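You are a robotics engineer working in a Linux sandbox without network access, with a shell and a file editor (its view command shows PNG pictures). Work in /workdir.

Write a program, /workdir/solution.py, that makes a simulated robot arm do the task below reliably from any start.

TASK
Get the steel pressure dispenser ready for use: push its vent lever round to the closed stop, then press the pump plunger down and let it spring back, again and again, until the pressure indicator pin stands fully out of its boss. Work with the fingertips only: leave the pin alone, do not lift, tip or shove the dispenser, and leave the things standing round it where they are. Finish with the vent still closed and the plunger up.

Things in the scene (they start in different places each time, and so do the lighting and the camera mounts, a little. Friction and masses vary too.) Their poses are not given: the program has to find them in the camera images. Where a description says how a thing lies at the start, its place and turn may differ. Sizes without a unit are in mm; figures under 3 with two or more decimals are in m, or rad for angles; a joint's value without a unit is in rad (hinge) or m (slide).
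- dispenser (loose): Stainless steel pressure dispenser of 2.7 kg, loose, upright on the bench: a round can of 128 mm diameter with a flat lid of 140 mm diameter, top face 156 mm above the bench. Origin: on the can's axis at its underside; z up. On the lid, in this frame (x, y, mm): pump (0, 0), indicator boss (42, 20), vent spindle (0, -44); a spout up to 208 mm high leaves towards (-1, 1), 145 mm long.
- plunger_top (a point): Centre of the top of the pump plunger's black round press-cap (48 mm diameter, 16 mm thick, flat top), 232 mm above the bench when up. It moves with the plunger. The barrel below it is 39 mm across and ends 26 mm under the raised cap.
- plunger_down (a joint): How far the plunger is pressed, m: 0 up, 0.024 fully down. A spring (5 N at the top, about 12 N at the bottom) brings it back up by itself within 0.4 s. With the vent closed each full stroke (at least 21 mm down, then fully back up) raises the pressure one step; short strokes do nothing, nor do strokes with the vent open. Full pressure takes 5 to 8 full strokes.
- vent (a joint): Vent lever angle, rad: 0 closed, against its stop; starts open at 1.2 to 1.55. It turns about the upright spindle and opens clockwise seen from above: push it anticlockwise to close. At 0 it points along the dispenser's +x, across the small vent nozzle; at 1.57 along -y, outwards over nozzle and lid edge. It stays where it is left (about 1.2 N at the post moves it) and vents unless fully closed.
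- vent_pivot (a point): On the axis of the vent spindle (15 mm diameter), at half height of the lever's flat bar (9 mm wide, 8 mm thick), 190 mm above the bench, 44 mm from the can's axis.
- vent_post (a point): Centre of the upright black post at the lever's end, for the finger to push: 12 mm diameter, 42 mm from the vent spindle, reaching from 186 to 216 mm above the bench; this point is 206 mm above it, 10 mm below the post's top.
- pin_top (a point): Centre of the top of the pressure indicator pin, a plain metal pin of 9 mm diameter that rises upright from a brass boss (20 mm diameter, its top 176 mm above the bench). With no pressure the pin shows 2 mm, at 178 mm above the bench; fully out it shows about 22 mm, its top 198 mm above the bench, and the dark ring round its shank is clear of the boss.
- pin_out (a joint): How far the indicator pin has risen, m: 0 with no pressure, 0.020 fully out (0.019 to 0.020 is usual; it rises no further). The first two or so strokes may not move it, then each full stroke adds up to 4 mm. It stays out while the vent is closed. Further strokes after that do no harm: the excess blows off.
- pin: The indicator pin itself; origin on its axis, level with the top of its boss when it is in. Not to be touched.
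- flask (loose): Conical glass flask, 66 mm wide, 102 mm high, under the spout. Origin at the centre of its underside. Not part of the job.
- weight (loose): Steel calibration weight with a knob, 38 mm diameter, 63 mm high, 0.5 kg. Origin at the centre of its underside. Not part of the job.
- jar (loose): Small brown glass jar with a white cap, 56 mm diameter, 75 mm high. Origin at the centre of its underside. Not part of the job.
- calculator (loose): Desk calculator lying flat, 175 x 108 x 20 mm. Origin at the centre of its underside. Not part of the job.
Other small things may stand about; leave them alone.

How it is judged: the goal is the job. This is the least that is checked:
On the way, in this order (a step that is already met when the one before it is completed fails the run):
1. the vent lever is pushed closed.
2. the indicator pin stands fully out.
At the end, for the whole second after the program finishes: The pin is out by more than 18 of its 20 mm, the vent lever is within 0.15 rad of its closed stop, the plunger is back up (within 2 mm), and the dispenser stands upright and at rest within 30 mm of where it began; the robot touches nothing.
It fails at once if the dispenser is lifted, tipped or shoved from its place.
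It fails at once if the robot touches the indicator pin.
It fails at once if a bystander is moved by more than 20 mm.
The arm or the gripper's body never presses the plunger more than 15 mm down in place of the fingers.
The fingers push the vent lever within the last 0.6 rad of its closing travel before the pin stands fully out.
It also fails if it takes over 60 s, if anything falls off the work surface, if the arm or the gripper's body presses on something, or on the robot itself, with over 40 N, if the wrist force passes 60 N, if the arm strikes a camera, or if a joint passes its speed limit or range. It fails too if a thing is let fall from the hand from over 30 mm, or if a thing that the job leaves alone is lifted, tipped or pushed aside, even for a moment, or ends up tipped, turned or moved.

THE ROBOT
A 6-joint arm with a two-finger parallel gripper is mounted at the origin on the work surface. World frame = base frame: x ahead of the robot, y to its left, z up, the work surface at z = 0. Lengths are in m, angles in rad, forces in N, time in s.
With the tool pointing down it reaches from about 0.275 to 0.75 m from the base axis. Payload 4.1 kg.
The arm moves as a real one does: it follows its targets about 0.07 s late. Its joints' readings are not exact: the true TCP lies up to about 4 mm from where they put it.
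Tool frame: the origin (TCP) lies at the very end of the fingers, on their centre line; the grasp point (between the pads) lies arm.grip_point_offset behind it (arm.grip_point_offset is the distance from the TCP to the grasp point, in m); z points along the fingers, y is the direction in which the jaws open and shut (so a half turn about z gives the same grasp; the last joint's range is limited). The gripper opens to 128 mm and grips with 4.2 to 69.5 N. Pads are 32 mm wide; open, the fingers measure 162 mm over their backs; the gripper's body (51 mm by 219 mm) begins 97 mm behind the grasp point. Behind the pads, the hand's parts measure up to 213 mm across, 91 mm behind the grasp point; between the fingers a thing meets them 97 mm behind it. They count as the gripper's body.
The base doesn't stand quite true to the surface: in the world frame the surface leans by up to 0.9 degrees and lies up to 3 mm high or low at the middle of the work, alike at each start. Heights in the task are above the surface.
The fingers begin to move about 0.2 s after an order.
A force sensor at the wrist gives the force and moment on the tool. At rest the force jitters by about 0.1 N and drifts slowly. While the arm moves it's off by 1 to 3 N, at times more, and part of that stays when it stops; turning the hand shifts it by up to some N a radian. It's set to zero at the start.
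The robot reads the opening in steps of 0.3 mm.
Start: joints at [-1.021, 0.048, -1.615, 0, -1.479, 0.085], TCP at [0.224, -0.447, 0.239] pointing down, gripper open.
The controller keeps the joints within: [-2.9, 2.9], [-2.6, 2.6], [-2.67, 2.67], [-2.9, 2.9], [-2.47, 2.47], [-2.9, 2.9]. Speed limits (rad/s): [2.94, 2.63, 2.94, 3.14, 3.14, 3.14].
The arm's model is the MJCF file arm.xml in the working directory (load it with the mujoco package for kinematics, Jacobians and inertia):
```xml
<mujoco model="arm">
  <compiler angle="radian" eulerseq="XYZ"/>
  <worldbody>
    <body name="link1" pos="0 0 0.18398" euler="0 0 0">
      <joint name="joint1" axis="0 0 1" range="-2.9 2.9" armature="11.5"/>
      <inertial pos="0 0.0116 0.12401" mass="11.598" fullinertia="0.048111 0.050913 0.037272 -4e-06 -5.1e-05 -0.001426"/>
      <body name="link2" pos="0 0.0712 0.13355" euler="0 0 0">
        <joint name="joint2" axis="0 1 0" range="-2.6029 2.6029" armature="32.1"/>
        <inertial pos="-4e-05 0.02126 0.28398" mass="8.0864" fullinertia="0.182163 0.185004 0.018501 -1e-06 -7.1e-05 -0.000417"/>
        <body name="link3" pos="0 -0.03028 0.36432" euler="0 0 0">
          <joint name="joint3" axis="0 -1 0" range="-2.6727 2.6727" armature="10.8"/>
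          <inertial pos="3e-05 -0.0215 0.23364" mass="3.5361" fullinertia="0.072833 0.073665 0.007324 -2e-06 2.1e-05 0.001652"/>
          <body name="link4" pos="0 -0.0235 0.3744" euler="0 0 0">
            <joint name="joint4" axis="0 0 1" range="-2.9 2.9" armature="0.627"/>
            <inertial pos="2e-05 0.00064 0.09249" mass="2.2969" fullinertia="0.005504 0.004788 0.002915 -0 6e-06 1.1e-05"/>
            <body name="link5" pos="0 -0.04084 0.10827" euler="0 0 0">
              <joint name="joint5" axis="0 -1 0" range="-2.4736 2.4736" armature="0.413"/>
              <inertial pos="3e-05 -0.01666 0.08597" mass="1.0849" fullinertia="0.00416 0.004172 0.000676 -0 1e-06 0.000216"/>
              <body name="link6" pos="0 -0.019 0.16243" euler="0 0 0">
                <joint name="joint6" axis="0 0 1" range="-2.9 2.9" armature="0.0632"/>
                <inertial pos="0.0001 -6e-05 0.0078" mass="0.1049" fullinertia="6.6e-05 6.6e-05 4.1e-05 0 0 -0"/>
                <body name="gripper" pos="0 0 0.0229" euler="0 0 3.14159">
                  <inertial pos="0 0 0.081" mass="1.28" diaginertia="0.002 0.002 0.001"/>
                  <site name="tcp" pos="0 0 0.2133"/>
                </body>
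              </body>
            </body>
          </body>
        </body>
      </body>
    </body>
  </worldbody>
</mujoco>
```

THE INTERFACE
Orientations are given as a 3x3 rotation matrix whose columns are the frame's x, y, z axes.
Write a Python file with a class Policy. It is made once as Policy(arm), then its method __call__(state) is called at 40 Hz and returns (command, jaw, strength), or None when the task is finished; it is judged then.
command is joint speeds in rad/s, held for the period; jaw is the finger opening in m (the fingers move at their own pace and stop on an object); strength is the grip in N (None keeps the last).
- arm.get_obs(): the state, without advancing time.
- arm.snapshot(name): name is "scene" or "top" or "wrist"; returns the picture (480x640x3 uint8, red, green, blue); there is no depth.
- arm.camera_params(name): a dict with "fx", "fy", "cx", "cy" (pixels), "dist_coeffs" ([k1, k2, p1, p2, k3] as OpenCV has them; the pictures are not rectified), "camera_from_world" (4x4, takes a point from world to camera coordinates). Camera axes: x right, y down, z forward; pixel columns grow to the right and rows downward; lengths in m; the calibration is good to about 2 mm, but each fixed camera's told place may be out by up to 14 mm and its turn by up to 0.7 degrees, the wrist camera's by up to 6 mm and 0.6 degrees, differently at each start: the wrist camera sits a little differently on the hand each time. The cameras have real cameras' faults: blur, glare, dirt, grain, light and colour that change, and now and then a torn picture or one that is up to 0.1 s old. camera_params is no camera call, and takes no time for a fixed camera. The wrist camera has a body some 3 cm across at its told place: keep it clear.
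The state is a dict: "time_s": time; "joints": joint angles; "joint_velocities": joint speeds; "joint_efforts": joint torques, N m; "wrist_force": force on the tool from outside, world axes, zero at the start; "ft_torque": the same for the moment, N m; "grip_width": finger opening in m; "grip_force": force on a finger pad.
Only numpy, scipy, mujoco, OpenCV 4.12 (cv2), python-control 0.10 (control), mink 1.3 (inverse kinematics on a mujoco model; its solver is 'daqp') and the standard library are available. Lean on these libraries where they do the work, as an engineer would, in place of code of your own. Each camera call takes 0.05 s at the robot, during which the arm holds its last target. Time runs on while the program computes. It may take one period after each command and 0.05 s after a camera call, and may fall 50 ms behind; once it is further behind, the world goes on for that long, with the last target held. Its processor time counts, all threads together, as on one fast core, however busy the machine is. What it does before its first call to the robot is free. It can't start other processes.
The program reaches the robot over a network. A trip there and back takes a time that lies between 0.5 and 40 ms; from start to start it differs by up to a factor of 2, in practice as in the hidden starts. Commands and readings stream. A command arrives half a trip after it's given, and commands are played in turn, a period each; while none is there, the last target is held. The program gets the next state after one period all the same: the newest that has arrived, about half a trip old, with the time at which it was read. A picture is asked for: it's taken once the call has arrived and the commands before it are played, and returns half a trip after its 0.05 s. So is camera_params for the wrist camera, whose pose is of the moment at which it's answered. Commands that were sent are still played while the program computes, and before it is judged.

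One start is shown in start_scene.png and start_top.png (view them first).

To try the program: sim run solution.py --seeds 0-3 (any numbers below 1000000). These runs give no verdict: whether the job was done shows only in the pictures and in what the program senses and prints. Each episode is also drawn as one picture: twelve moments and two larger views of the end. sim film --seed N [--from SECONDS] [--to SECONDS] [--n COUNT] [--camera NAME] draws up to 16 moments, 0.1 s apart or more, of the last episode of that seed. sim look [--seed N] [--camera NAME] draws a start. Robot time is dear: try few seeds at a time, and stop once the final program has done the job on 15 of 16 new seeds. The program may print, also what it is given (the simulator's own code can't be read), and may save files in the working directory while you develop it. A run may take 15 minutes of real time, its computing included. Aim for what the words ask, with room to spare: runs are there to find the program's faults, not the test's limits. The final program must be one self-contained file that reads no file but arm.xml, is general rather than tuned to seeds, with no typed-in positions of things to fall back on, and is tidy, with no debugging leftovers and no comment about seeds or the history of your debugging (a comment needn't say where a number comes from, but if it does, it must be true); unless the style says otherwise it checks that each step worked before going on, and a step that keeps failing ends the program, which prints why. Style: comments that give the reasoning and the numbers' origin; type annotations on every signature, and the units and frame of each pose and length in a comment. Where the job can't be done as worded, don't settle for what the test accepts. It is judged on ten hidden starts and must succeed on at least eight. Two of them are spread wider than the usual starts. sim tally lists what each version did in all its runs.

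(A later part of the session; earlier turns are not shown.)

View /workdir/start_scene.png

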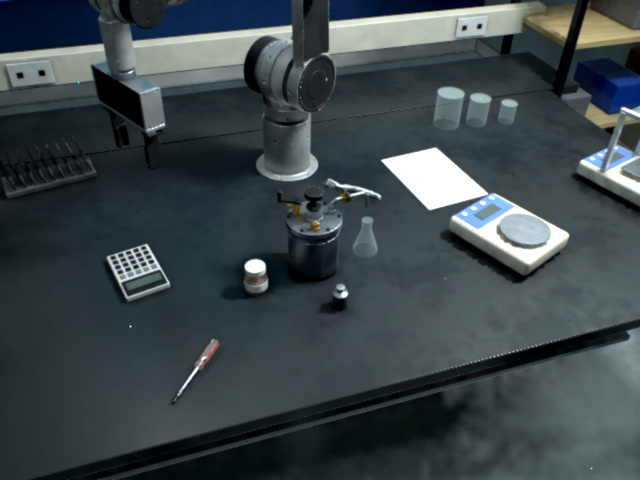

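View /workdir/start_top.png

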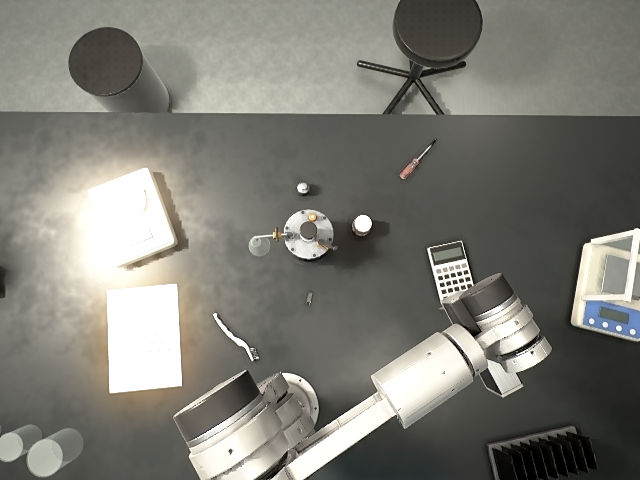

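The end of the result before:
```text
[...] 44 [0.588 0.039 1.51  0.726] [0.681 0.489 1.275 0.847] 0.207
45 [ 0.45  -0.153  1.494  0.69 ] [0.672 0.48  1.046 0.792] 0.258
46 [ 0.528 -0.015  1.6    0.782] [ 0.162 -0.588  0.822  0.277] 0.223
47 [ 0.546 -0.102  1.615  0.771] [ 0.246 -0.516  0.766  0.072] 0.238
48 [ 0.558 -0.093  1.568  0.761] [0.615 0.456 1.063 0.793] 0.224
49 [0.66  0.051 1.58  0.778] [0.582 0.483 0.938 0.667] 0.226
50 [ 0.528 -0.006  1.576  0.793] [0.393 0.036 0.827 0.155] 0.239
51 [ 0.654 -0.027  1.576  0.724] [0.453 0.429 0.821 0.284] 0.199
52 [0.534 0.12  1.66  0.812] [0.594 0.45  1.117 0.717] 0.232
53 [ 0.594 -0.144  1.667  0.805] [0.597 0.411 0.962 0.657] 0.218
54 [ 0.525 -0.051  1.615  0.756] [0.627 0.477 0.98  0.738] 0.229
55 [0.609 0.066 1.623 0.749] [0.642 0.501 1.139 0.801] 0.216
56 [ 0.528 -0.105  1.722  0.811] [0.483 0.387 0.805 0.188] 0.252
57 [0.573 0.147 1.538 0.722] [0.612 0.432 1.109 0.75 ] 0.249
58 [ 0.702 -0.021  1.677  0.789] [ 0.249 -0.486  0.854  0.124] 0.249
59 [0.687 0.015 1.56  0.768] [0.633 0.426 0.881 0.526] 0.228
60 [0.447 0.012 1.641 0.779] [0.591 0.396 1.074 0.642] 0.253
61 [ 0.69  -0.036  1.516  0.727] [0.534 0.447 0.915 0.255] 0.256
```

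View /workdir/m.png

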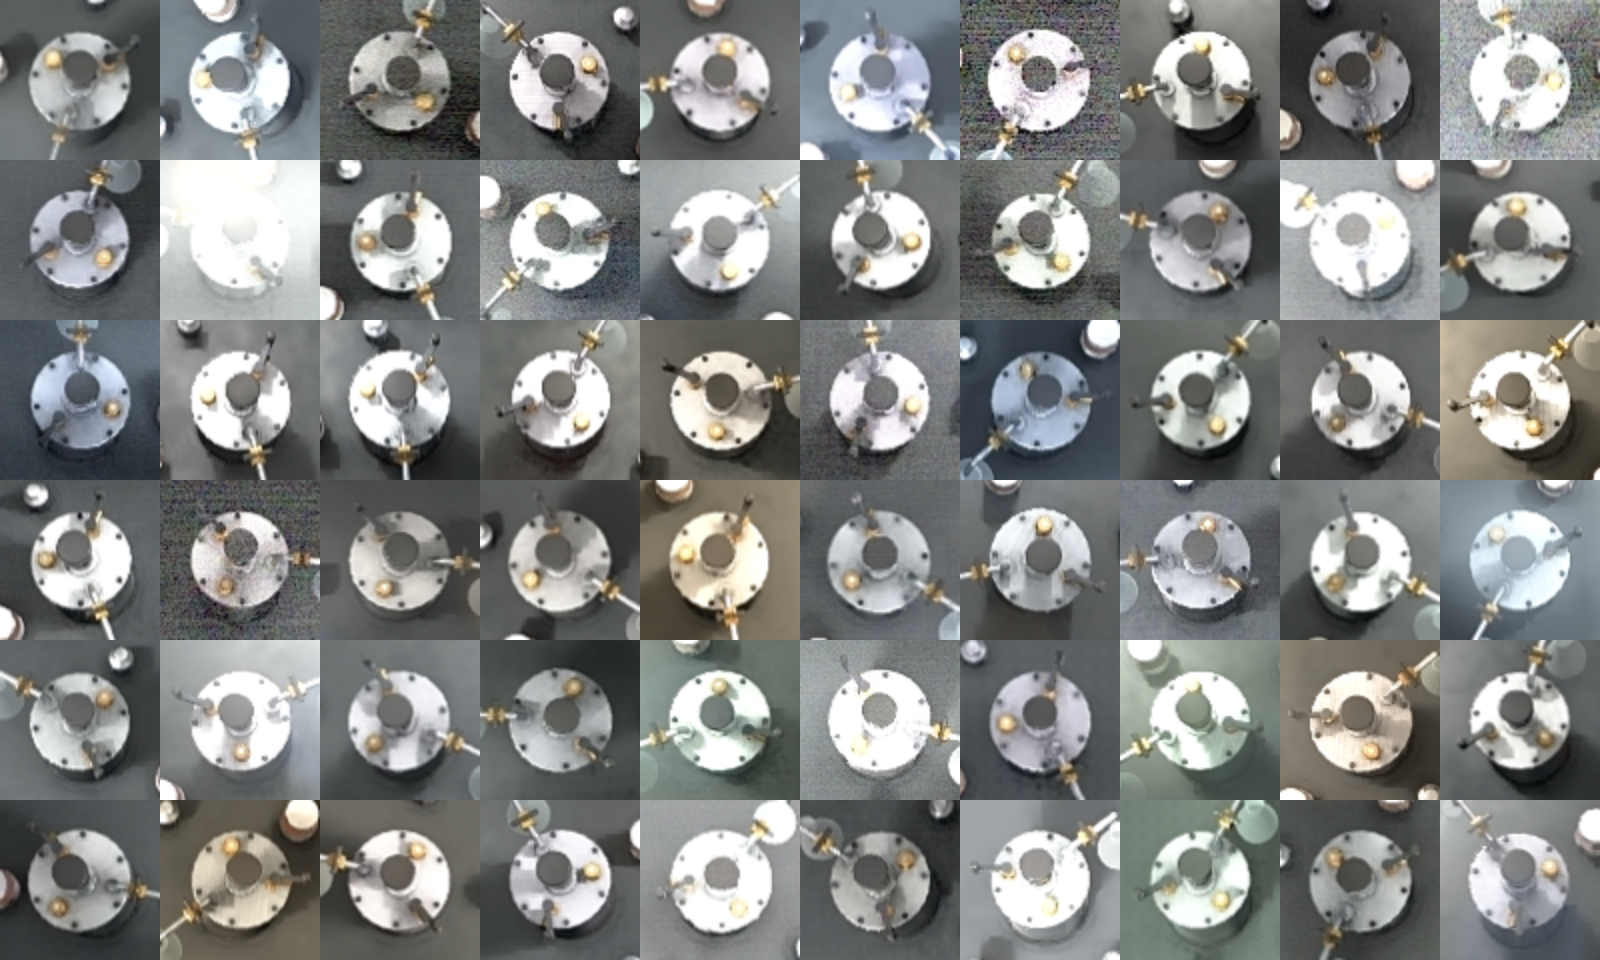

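```bash
cd /workdir; cat > probe1.py <<'E'
import numpy as np, mujoco, cv2, pickle, mink, time, os
from scipy.spatial.transform import Rotation as Rot
DT=0.025
def down(psi,tilt=0.0):
    return (Rot.from_euler('z',psi)*Rot.from_euler('x',np.pi)*Rot.from_euler('y',tilt)).as_matrix()
res=0.003
xs=np.arange(0.3,0.85,res); ys=np.arange(-0.35,0.33,res)
def plane(g,z,P):
    X,Y=np.meshgrid(xs,ys)
    P=np.stack([X,Y,np.full_like(X,z),np.ones_like(X)],-1)@P.T
    return cv2.remap(g,(P[...,0]/P[...,2]).astype('f4'),(P[...,1]/P[...,2]).astype('f4'),cv2.INTER_LINEAR,borderMode=cv2.BORDER_REPLICATE)
def ring(im,r,signed):
    im=cv2.GaussianBlur(im,(0,0),1.0)
    g=cv2.Sobel(im,cv2.CV_32F,1,0)+1j*cv2.Sobel(im,cv2.CV_32F,0,1)
    m=np.abs(g); g=g/(m+2*np.median(m)+1e-6)
    n=int(r/res)+4; u=np.arange(-n,n+1); o=u[None]+1j*u[:,None]
    w=np.exp(-0.5*((np.abs(o)-r/res)/0.8)**2); w/=w.sum(); d=np.exp(1j*np.angle(o))
    if not signed: g=g*np.exp(1j*np.angle(g)); d=d*d
    k=w*d
    return cv2.filter2D(g.real.astype('f4'),-1,k.real)+cv2.filter2D(g.imag.astype('f4'),-1,k.imag)
class Policy:
    def __init__(s,arm):
        s.arm=arm; s.m=mujoco.MjModel.from_xml_path('arm.xml'); s.cfg=mink.Configuration(s.m)
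        s.task=mink.FrameTask('tcp','site',1.0,1.0); s.jaw=0.128; s.g=s.run(); s.q=None; s.log=[]; s.views=[]
    def fk(s,q):
        s.cfg.update(q); return s.cfg.get_transform_frame_to_world('tcp','site').as_matrix()
    def ik(s,p,R,q):
        s.cfg.update(q); s.task.set_target(mink.SE3.from_rotation_and_translation(mink.SO3.from_matrix(R),p))
        for i in range(100):
            if np.linalg.norm(s.task.compute_error(s.cfg))<1e-5: break
            v=mink.solve_ik(s.cfg,[s.task],1.0,'daqp',1e-5); v*=min(1,.3/np.abs(v).max()); s.cfg.integrate_inplace(v,1.0)
        else: print('ik fail')
        return s.cfg.q
    def __call__(s,st):
        s.st=st
        if s.q is None: s.q=np.array(st['joints'])
        s.log.append(np.r_[st['time_s'],s.q,st['joints'],st['wrist_force'],st['ft_torque']])
        q=next(s.g,None)
        if q is None: return None
        v=(q-s.q)/DT; s.q=q.copy(); return v,s.jaw,20
    def goto(s,p,psi,tilt=0):
        q0=s.q.copy(); seed=q0.copy(); seed[0]=np.arctan2(p[1],p[0]); seed[5]=(seed[0]-psi+np.pi)%(2*np.pi)-np.pi
        q1=s.ik(p,down(psi,tilt),seed); T=max(.6,(1.875*np.abs(q1-q0)/[1.3,1,1.3,2,2,2.3]).max()); n=int(T/DT)
        for i in range(1,n+1):
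            u=i/n; yield q0+(q1-q0)*u**3*(10-15*u+6*u*u)
        for i in range(12): yield q1
    def snap(s,name='wrist',n=2):
        ims=[s.arm.snapshot(name) for i in range(n)]
        s.views.append(dict(name=name,ims=ims,par=s.arm.camera_params(name),T=s.fk(np.array(s.arm.get_obs()['joints'])),Tc=s.fk(s.q),t=s.st['time_s'])); return ims
    def run(s):
        s.snap(); s.snap('scene')
        g=np.mean([cv2.cvtColor(i,cv2.COLOR_RGB2GRAY) for i in s.snap('top')],0).astype('f4'); p=s.arm.camera_params('top')
        P=np.array([[p['fx'],0,p['cx']],[0,p['fy'],p['cy']],[0,0,1]])@p['camera_from_world'][:3]
        sc=ring(plane(g,.156,P),.07,False)+cv2.dilate(ring(plane(g,.232,P),.024,True),np.ones((3,3)))
        j,i=np.unravel_index(sc.argmax(),sc.shape); c=np.array([xs[i],ys[j],0]); print(c)
        T=s.fk(s.q); yield from s.goto(T[:3,3]+[0,0,.08],np.arctan2(T[1,0],T[0,0]))
        az=np.arctan2(c[1],c[0])
        for d in (-1.57,0,1.57):
            psi=az+d; e=np.array([np.cos(psi),np.sin(psi),0])
            yield from s.goto(c-0.03*e+[0,0,.28],psi); s.snap()
        s.jaw=0
        for d in (1.57,0,-1.57):
            psi=az+d; e=np.array([np.cos(psi),np.sin(psi),0])
            yield from s.goto(c+[0,0,.26],psi); s.snap(); s.snap('scene')
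        s.jaw=.128
        for d in (-1.57,1.57):
            psi=az+d; e=np.array([np.cos(psi),np.sin(psi),0])
            yield from s.goto(c+0.03*e+[0,0,.28],psi,-.45); s.snap()
        pickle.dump((c,s.views,np.array(s.log)),open(f'data/p1_{c[0]*1000:.0f}_{c[1]*1000:.0f}.pkl','wb'))
E
sim run probe1.py --seeds 0,6,11; ls data
```

```text
seed 0: ran (15.94 s)
  peaks (forces smoothed over 0.04 s; joint_speed as a share of its limit): {'wrist_N': 3.03, 'joint_speed': 0.74}
  printed:
    [ 0.651 -0.104  0.   ]
seed 6: ran (15.7 s)
  peaks (forces smoothed over 0.04 s; joint_speed as a share of its limit): {'wrist_N': 2.95, 'joint_speed': 0.74}
  printed:
    [ 0.48  -0.101  0.   ]
seed 11: ran (15.84 s)
  peaks (forces smoothed over 0.04 s; joint_speed as a share of its limit): {'wrist_N': 2.98, 'joint_speed': 0.74}
  printed:
    [ 0.597 -0.11   0.   ]
seed 0 drawn, picture: /workdir/pics/film_4_0.png
seed 6 drawn, picture: /workdir/pics/film_4_6.png
seed 11 drawn, picture: /workdir/pics/film_4_11.png
3 run
closed.png
p1_480_-101.pkl
p1_597_-110.pkl
p1_651_-104.pkl
```

```bash
cd /workdir; cat > show.py <<'E'
import pickle,sys,cv2,numpy as np
c,v,l=pickle.load(open(sys.argv[1],'rb'))
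w=[x['ims'][0][...,::-1] for x in v if x['name']=='wrist']
cv2.imwrite(sys.argv[2],np.vstack([np.hstack(w[i:i+3]) for i in range(0,9,3)]))
np.set_printoptions(precision=4,suppress=True,linewidth=150)
for x in v:
    if x['name']=='wrist':
        H=np.linalg.inv(x['T'])@np.linalg.inv(x['par']['camera_from_world']); print(H[:3,3],H[:3,2],(x['T']-x['Tc'])[:3,3])
E
python show.py data/p1_651_-104.pkl m.png;python show.py data/p1_480_-101.pkl m2.png;python show.py data/p1_597_-110.pkl m3.png
```

View /workdir/m.png

View /workdir/m2.png

View /workdir/m3.png

```text
[ 0.0811  0.0109 -0.1934] [-0.2595 -0.0004  0.9657] [-0. -0. -0.]
[ 0.0811  0.0109 -0.1935] [-0.2595 -0.0005  0.9658] [-0.     -0.0019  0.0016]
[ 0.0811  0.0109 -0.1934] [-0.2595 -0.0004  0.9657] [ 0.0003 -0.      0.0005]
[ 0.0811  0.0109 -0.1934] [-0.2595 -0.0004  0.9658] [ 0.0005 -0.0003  0.0006]
[ 0.0811  0.0109 -0.1934] [-0.2595 -0.0004  0.9658] [ 0.0008 -0.0001  0.0012]
[ 0.0811  0.0109 -0.1934] [-0.2595 -0.0004  0.9658] [ 0.0005 -0.0001  0.0005]
[ 0.0811  0.0109 -0.1934] [-0.2595 -0.0004  0.9658] [ 0.0004 -0.0002  0.0005]
[ 0.0811  0.0109 -0.1934] [-0.2595 -0.0004  0.9657] [0.0008 0.0037 0.0024]
[ 0.0811  0.0109 -0.1934] [-0.2595 -0.0004  0.9658] [0.0004 0.0001 0.0005]
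[ 0.0811  0.0109 -0.1934] [-0.2595 -0.0004  0.9657] [ 0. -0. -0.]
[ 0.0811  0.0109 -0.1934] [-0.2595 -0.0004  0.9657] [ 0.0002 -0.0012  0.0004]
[ 0.0811  0.0109 -0.1934] [-0.2595 -0.0004  0.9658] [ 0.0007 -0.0001  0.0007]
[ 0.0811  0.0109 -0.1934] [-0.2595 -0.0004  0.9658] [ 0.0002 -0.0003  0.0004]
[ 0.0811  0.0109 -0.1934] [-0.2595 -0.0004  0.9658] [ 0.0008 -0.0002  0.0009]
[ 0.0811  0.0109 -0.1934] [-0.2595 -0.0004  0.9657] [ 0.0005 -0.0001  0.0006]
[ 0.0811  0.0109 -0.1934] [-0.2595 -0.0004  0.9658] [ 0.0005 -0.0001  0.0006]
[ 0.0811  0.0109 -0.1934] [-0.2595 -0.0004  0.9657] [0.0008 0.0027 0.0019]
[ 0.0811  0.0109 -0.1934] [-0.2595 -0.0004  0.9657] [ 0.0004 -0.0001  0.0004]
[ 0.0811  0.0109 -0.1934] [-0.2595 -0.0004  0.9658] [0. 0. 0.]
[ 0.0811  0.0109 -0.1934] [-0.2595 -0.0004  0.9657] [ 0.0002 -0.0016  0.0014]
[ 0.0811  0.0109 -0.1934] [-0.2594 -0.0004  0.9658] [ 0.0003 -0.      0.0004]
[ 0.0811  0.0109 -0.1934] [-0.2595 -0.0004  0.9658] [ 0.0005 -0.0004  0.0007]
[ 0.0811  0.0109 -0.1934] [-0.2595 -0.0004  0.9658] [ 0.0008 -0.0001  0.0009]
[ 0.0811  0.0109 -0.1934] [-0.2595 -0.0004  0.9657] [ 0.0005 -0.0001  0.0006]
[ 0.0811  0.0109 -0.1934] [-0.2595 -0.0004  0.9658] [ 0.0005 -0.0002  0.0005]
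[ 0.0811  0.0109 -0.1934] [-0.2595 -0.0004  0.9657] [0.0007 0.003  0.0021]
[ 0.0811  0.0109 -0.1934] [-0.2595 -0.0004  0.9657] [ 0.0004 -0.      0.0005]
```

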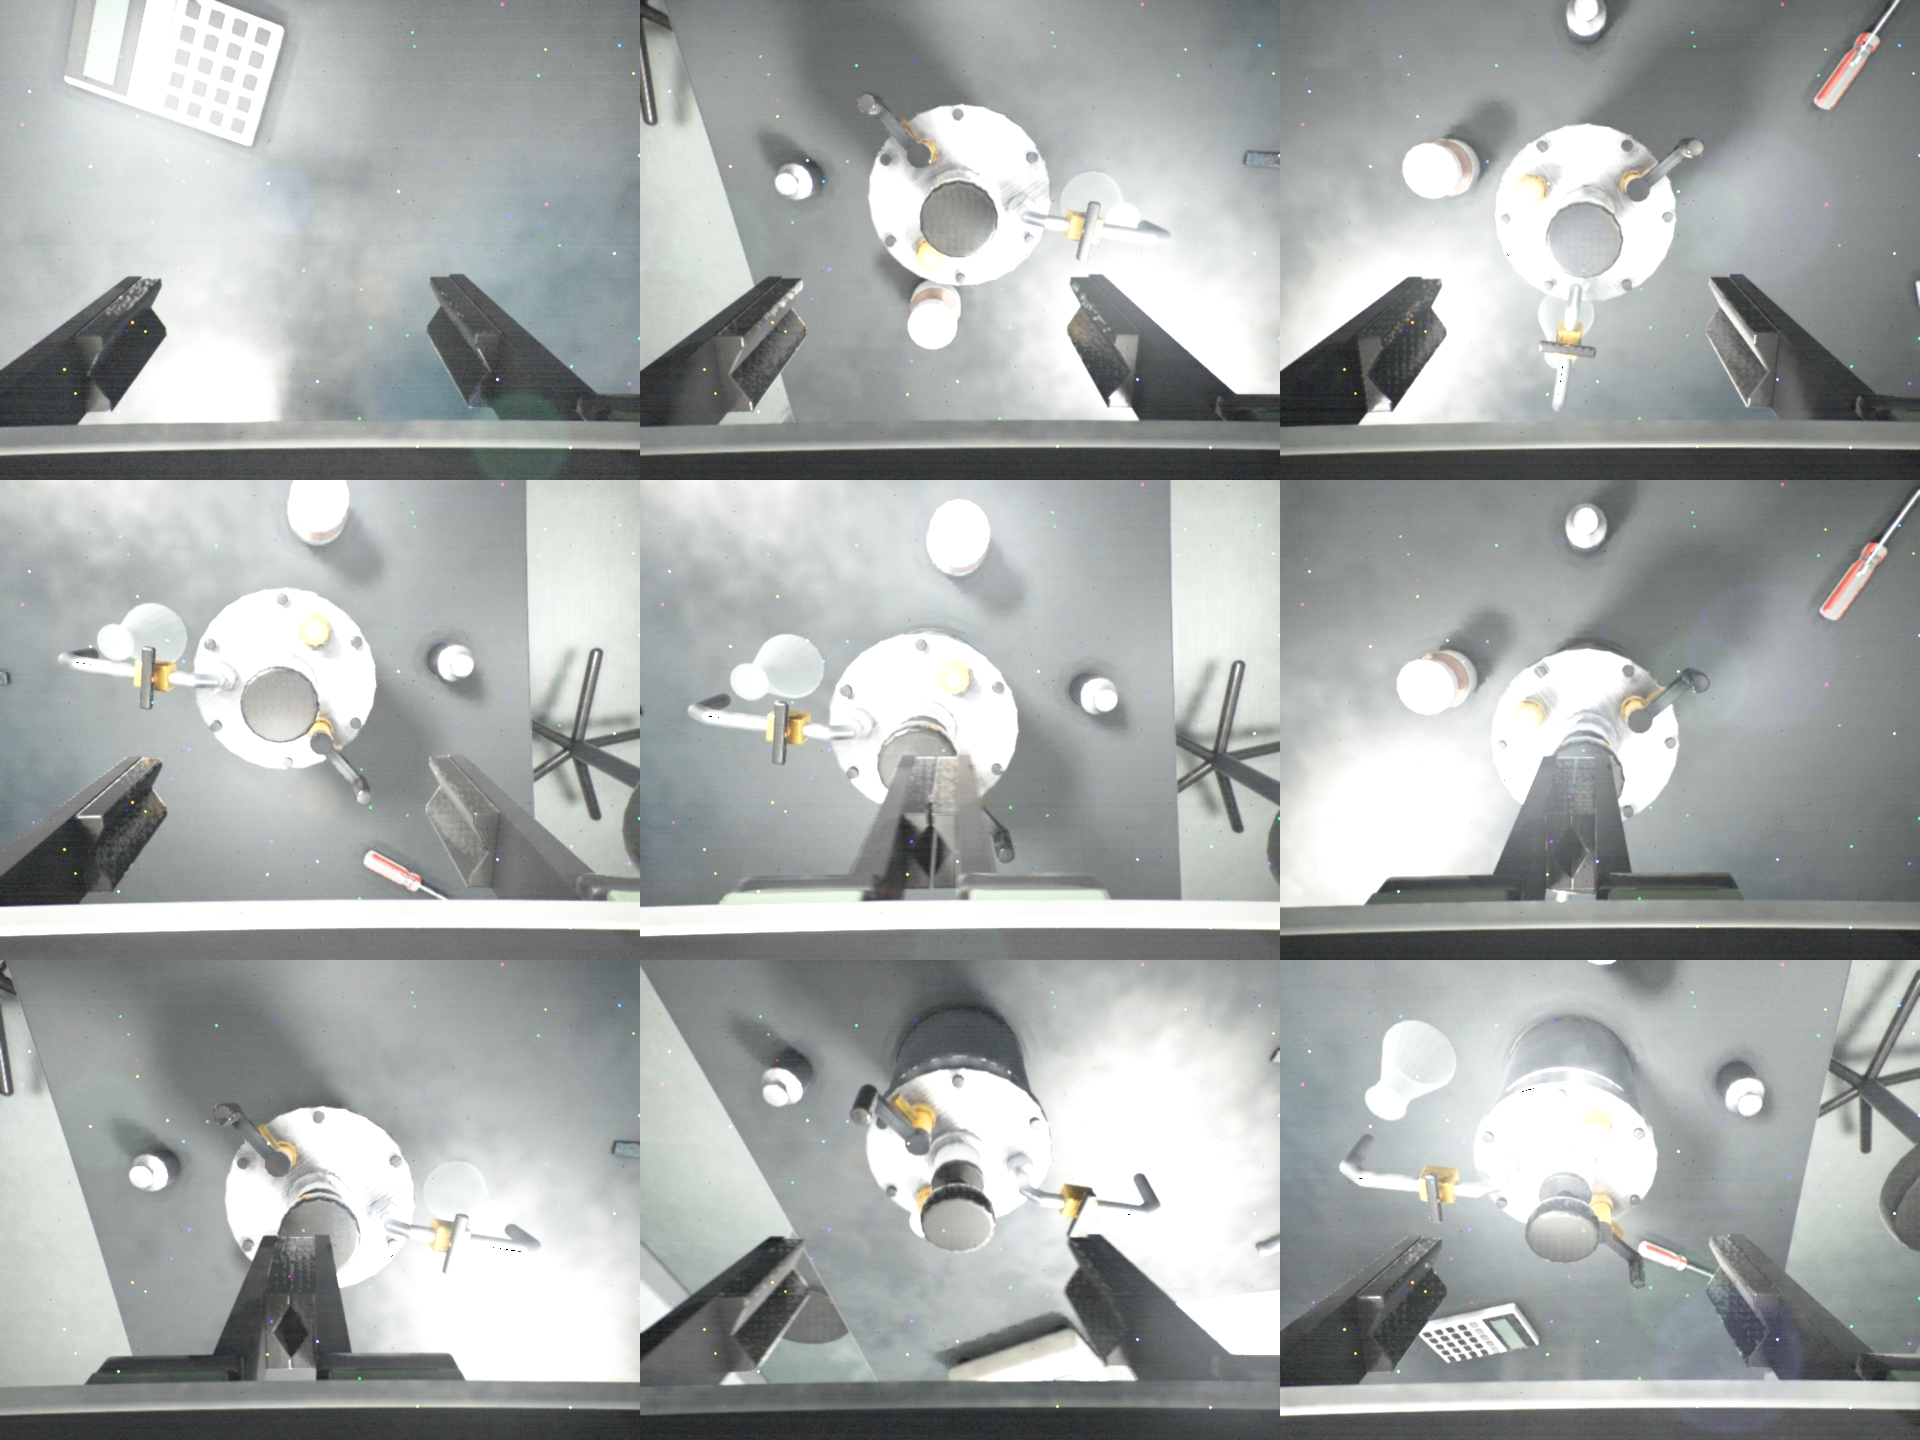

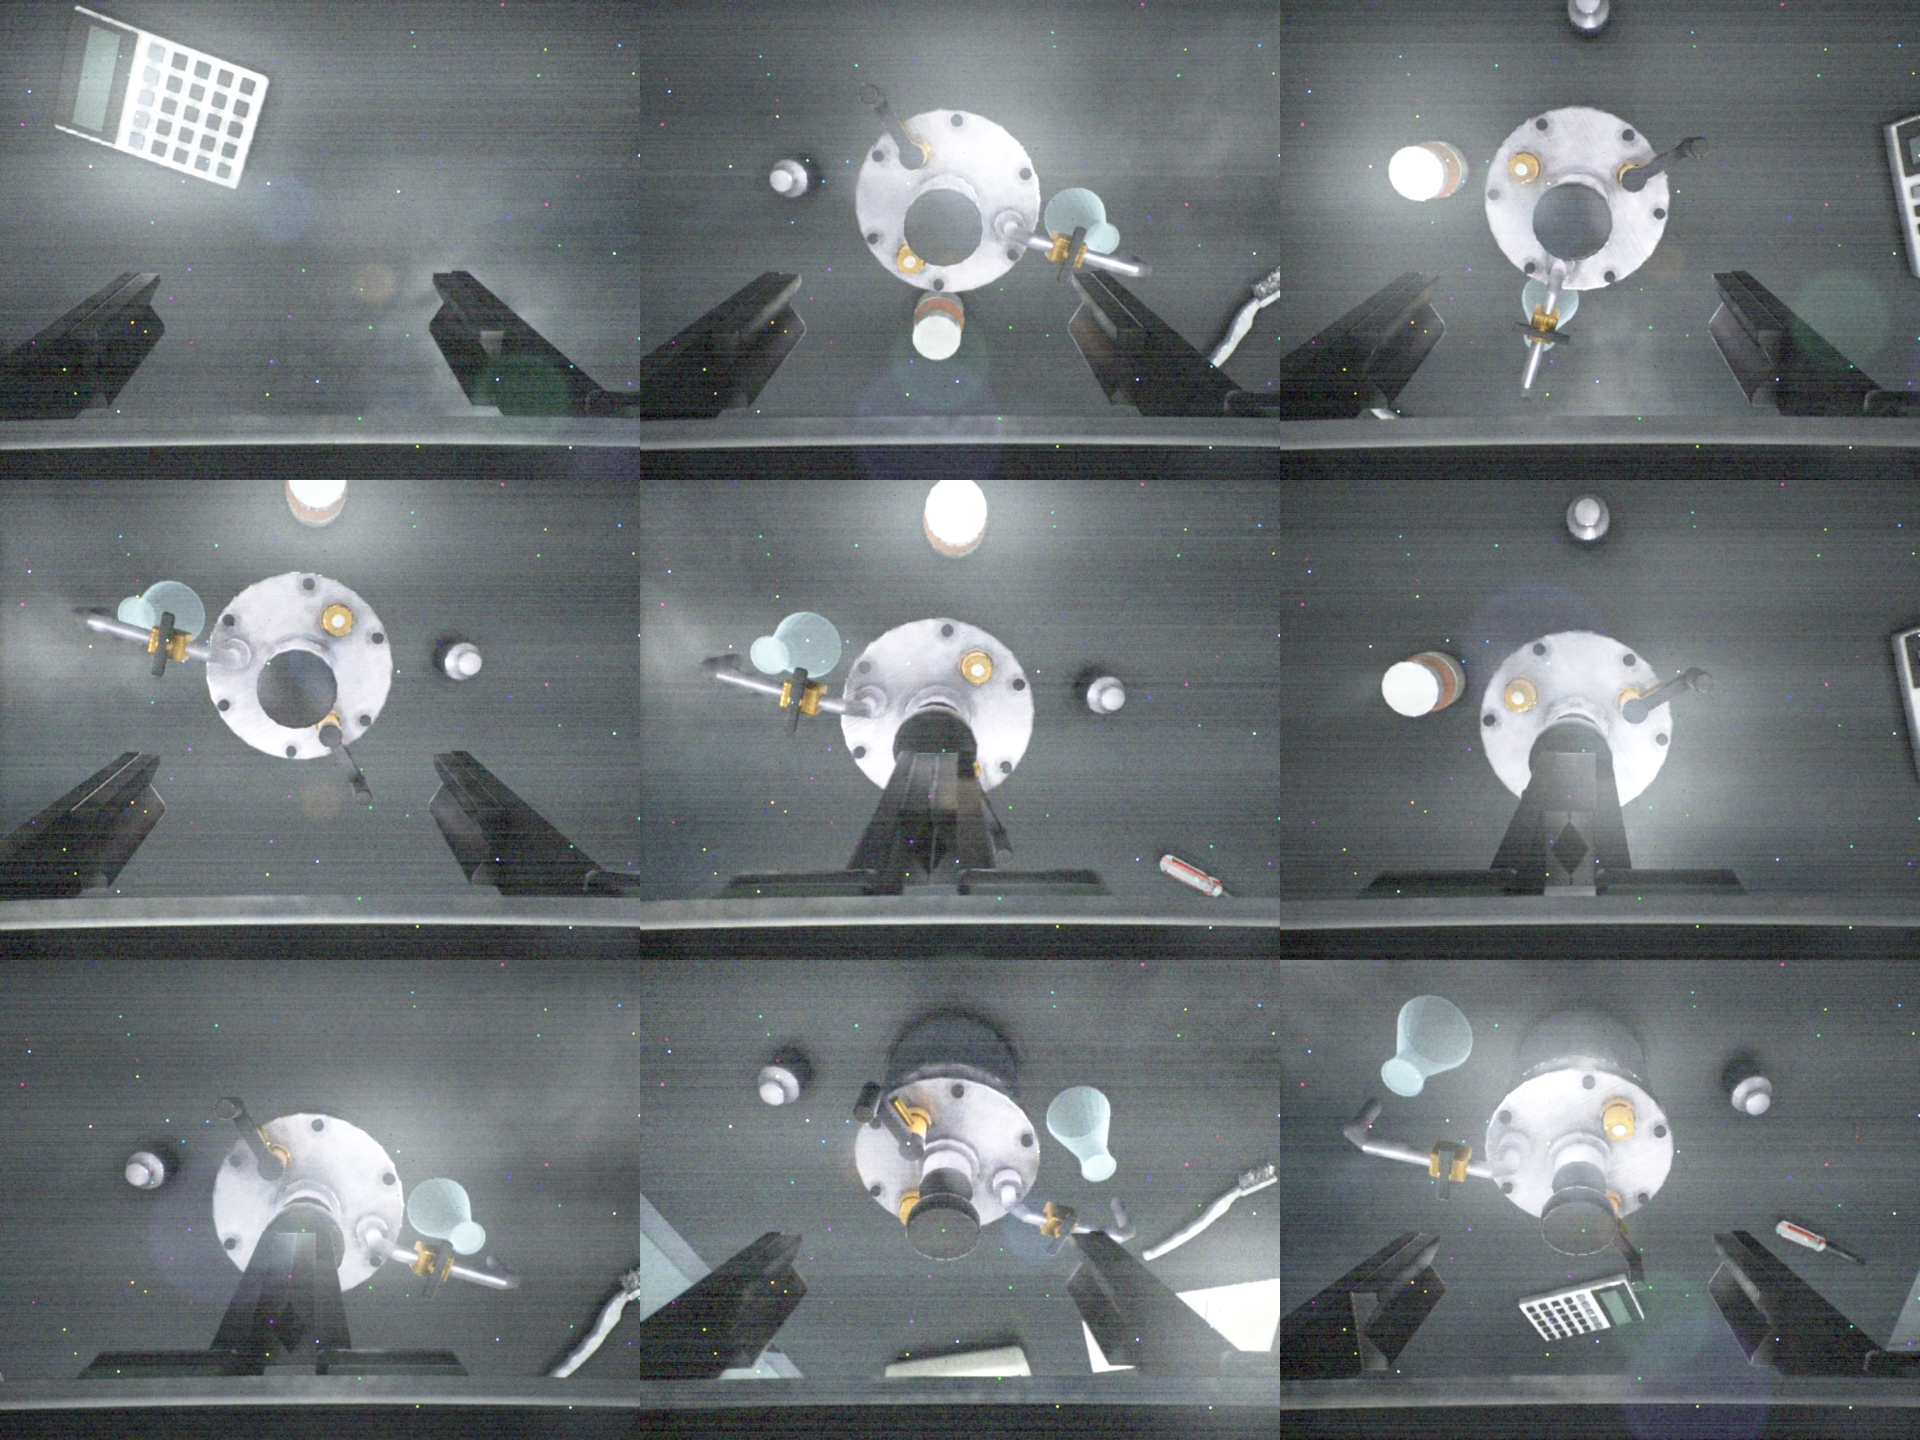

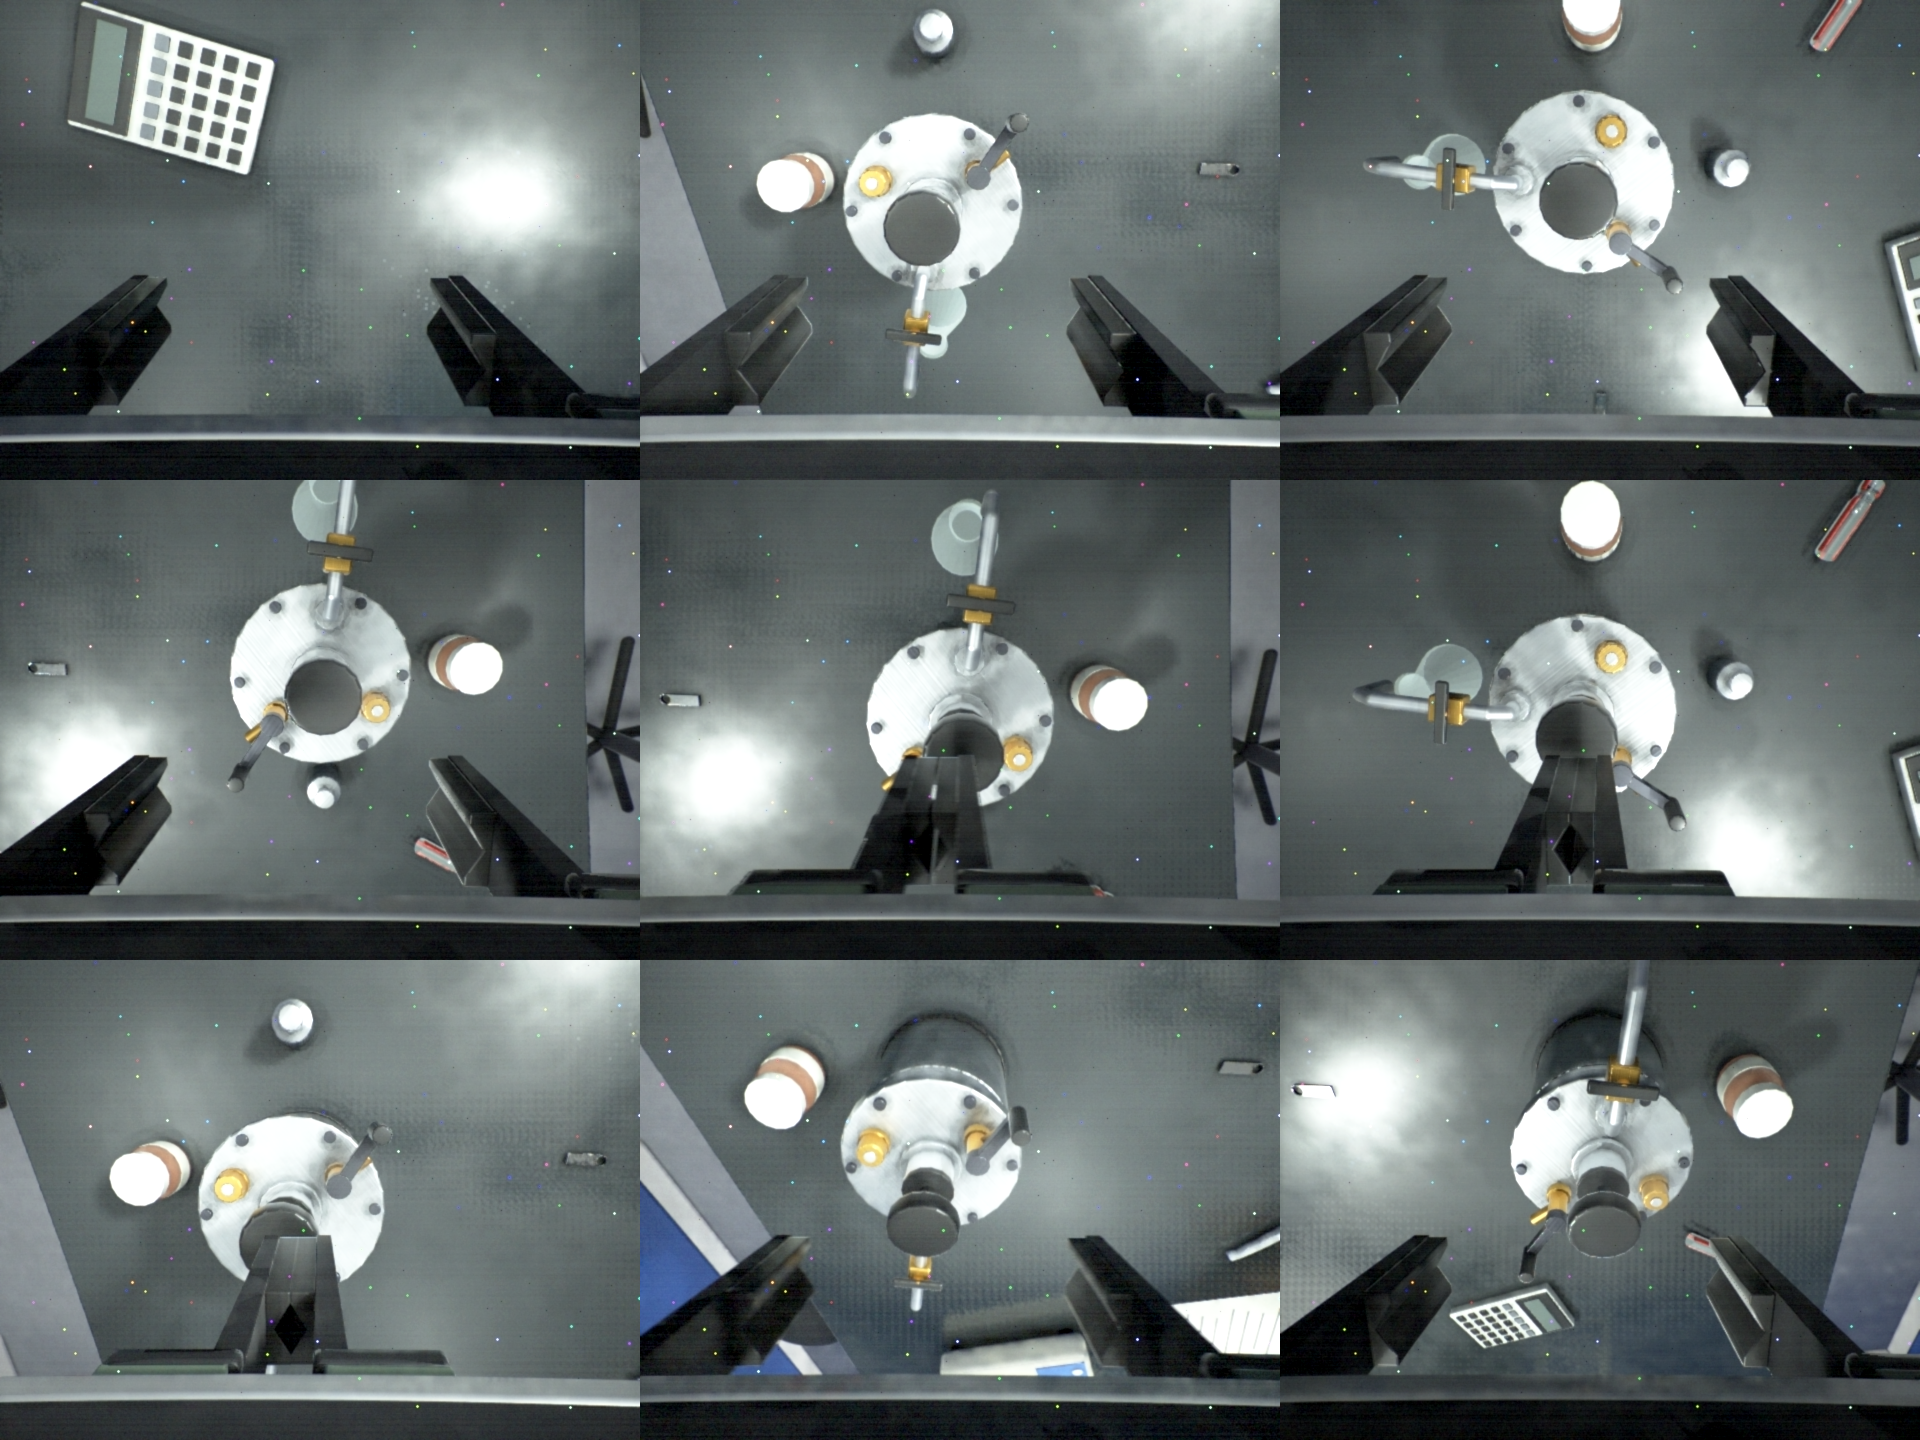

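```bash
cd /workdir; python -c "import matplotlib; print(matplotlib.__version__)"; cat > plot.py <<'E'
import cv2,numpy as np
COL=[(0,0,255),(0,160,0),(255,0,0),(0,160,200),(200,0,200),(160,160,0)]
def plot(t,panels,name,W=1800,H=260):
    out=[]
    for title,Y in panels:
        Y=np.asarray(Y).reshape(len(t),-1); im=np.full((H,W,3),255,np.uint8); lo,hi=np.nanmin(Y),np.nanmax(Y)+1e-9
        X=60+(t-t[0])/(t[-1]-t[0])*(W-70); f=lambda y:H-20-(y-lo)/(hi-lo)*(H-35)
        for y in np.linspace(lo,hi,7): cv2.line(im,(60,int(f(y))),(W,int(f(y))),(225,)*3); cv2.putText(im,f'{y:.3g}',(0,int(f(y))),0,.4,(0,0,0))
        for s in np.arange(np.ceil(t[0]),t[-1]):
            x=int(np.interp(s,t,X)); cv2.line(im,(x,0),(x,H),(225,)*3); cv2.putText(im,f'{s:.0f}',(x,H-3),0,.4,(0,0,0))
        for k in range(Y.shape[1]): cv2.polylines(im,[np.c_[X,f(Y[:,k])].astype(np.int32)],False,COL[k%6],1,cv2.LINE_AA)
        cv2.putText(im,title,(70,12),0,.5,(0,0,0)); out.append(im)
    cv2.imwrite(name,np.vstack(out))
E
python - <<'E'
import pickle,numpy as np,cv2
from plot import plot
c,v,l=pickle.load(open('data/p1_597_-110.pkl','rb'))
plot(l[:,0],[('q',l[:,1:7]),('err',np.clip(l[:,7:13]-l[:,1:7],-.01,.01)),('F',l[:,13:16]),('M',l[:,16:19])],'m.png')
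# rectify
out=[]
for f in ['data/p1_597_-110.pkl','data/p1_480_-101.pkl']:
  c,v,l=pickle.load(open(f,'rb')); row=[]
  for x in [x for x in v if x['name']=='wrist'][1:4]:
    p=x['par'];K=np.array([[p['fx'],0,p['cx']],[0,p['fy'],p['cy']],[0,0,1]]);T=p['camera_from_world']
    u=np.arange(-300,300)*.0004;X,Y=np.meshgrid(c[0]+u,c[1]-u)
    P=np.stack([X,Y,X*0+.158],-1).reshape(-1,3)
    uv=cv2.projectPoints(P,cv2.Rodrigues(T[:3,:3])[0],T[:3,3],K,p['dist_coeffs'])[0].reshape(600,600,2).astype('f4')
    row.append(cv2.remap(x['ims'][0][...,::-1],uv,None,cv2.INTER_CUBIC))
  out.append(np.hstack(row))
cv2.imwrite('m2.png',np.vstack(out))
E
```

View /workdir/m.png

View /workdir/m2.png

```text
3.11.2
```

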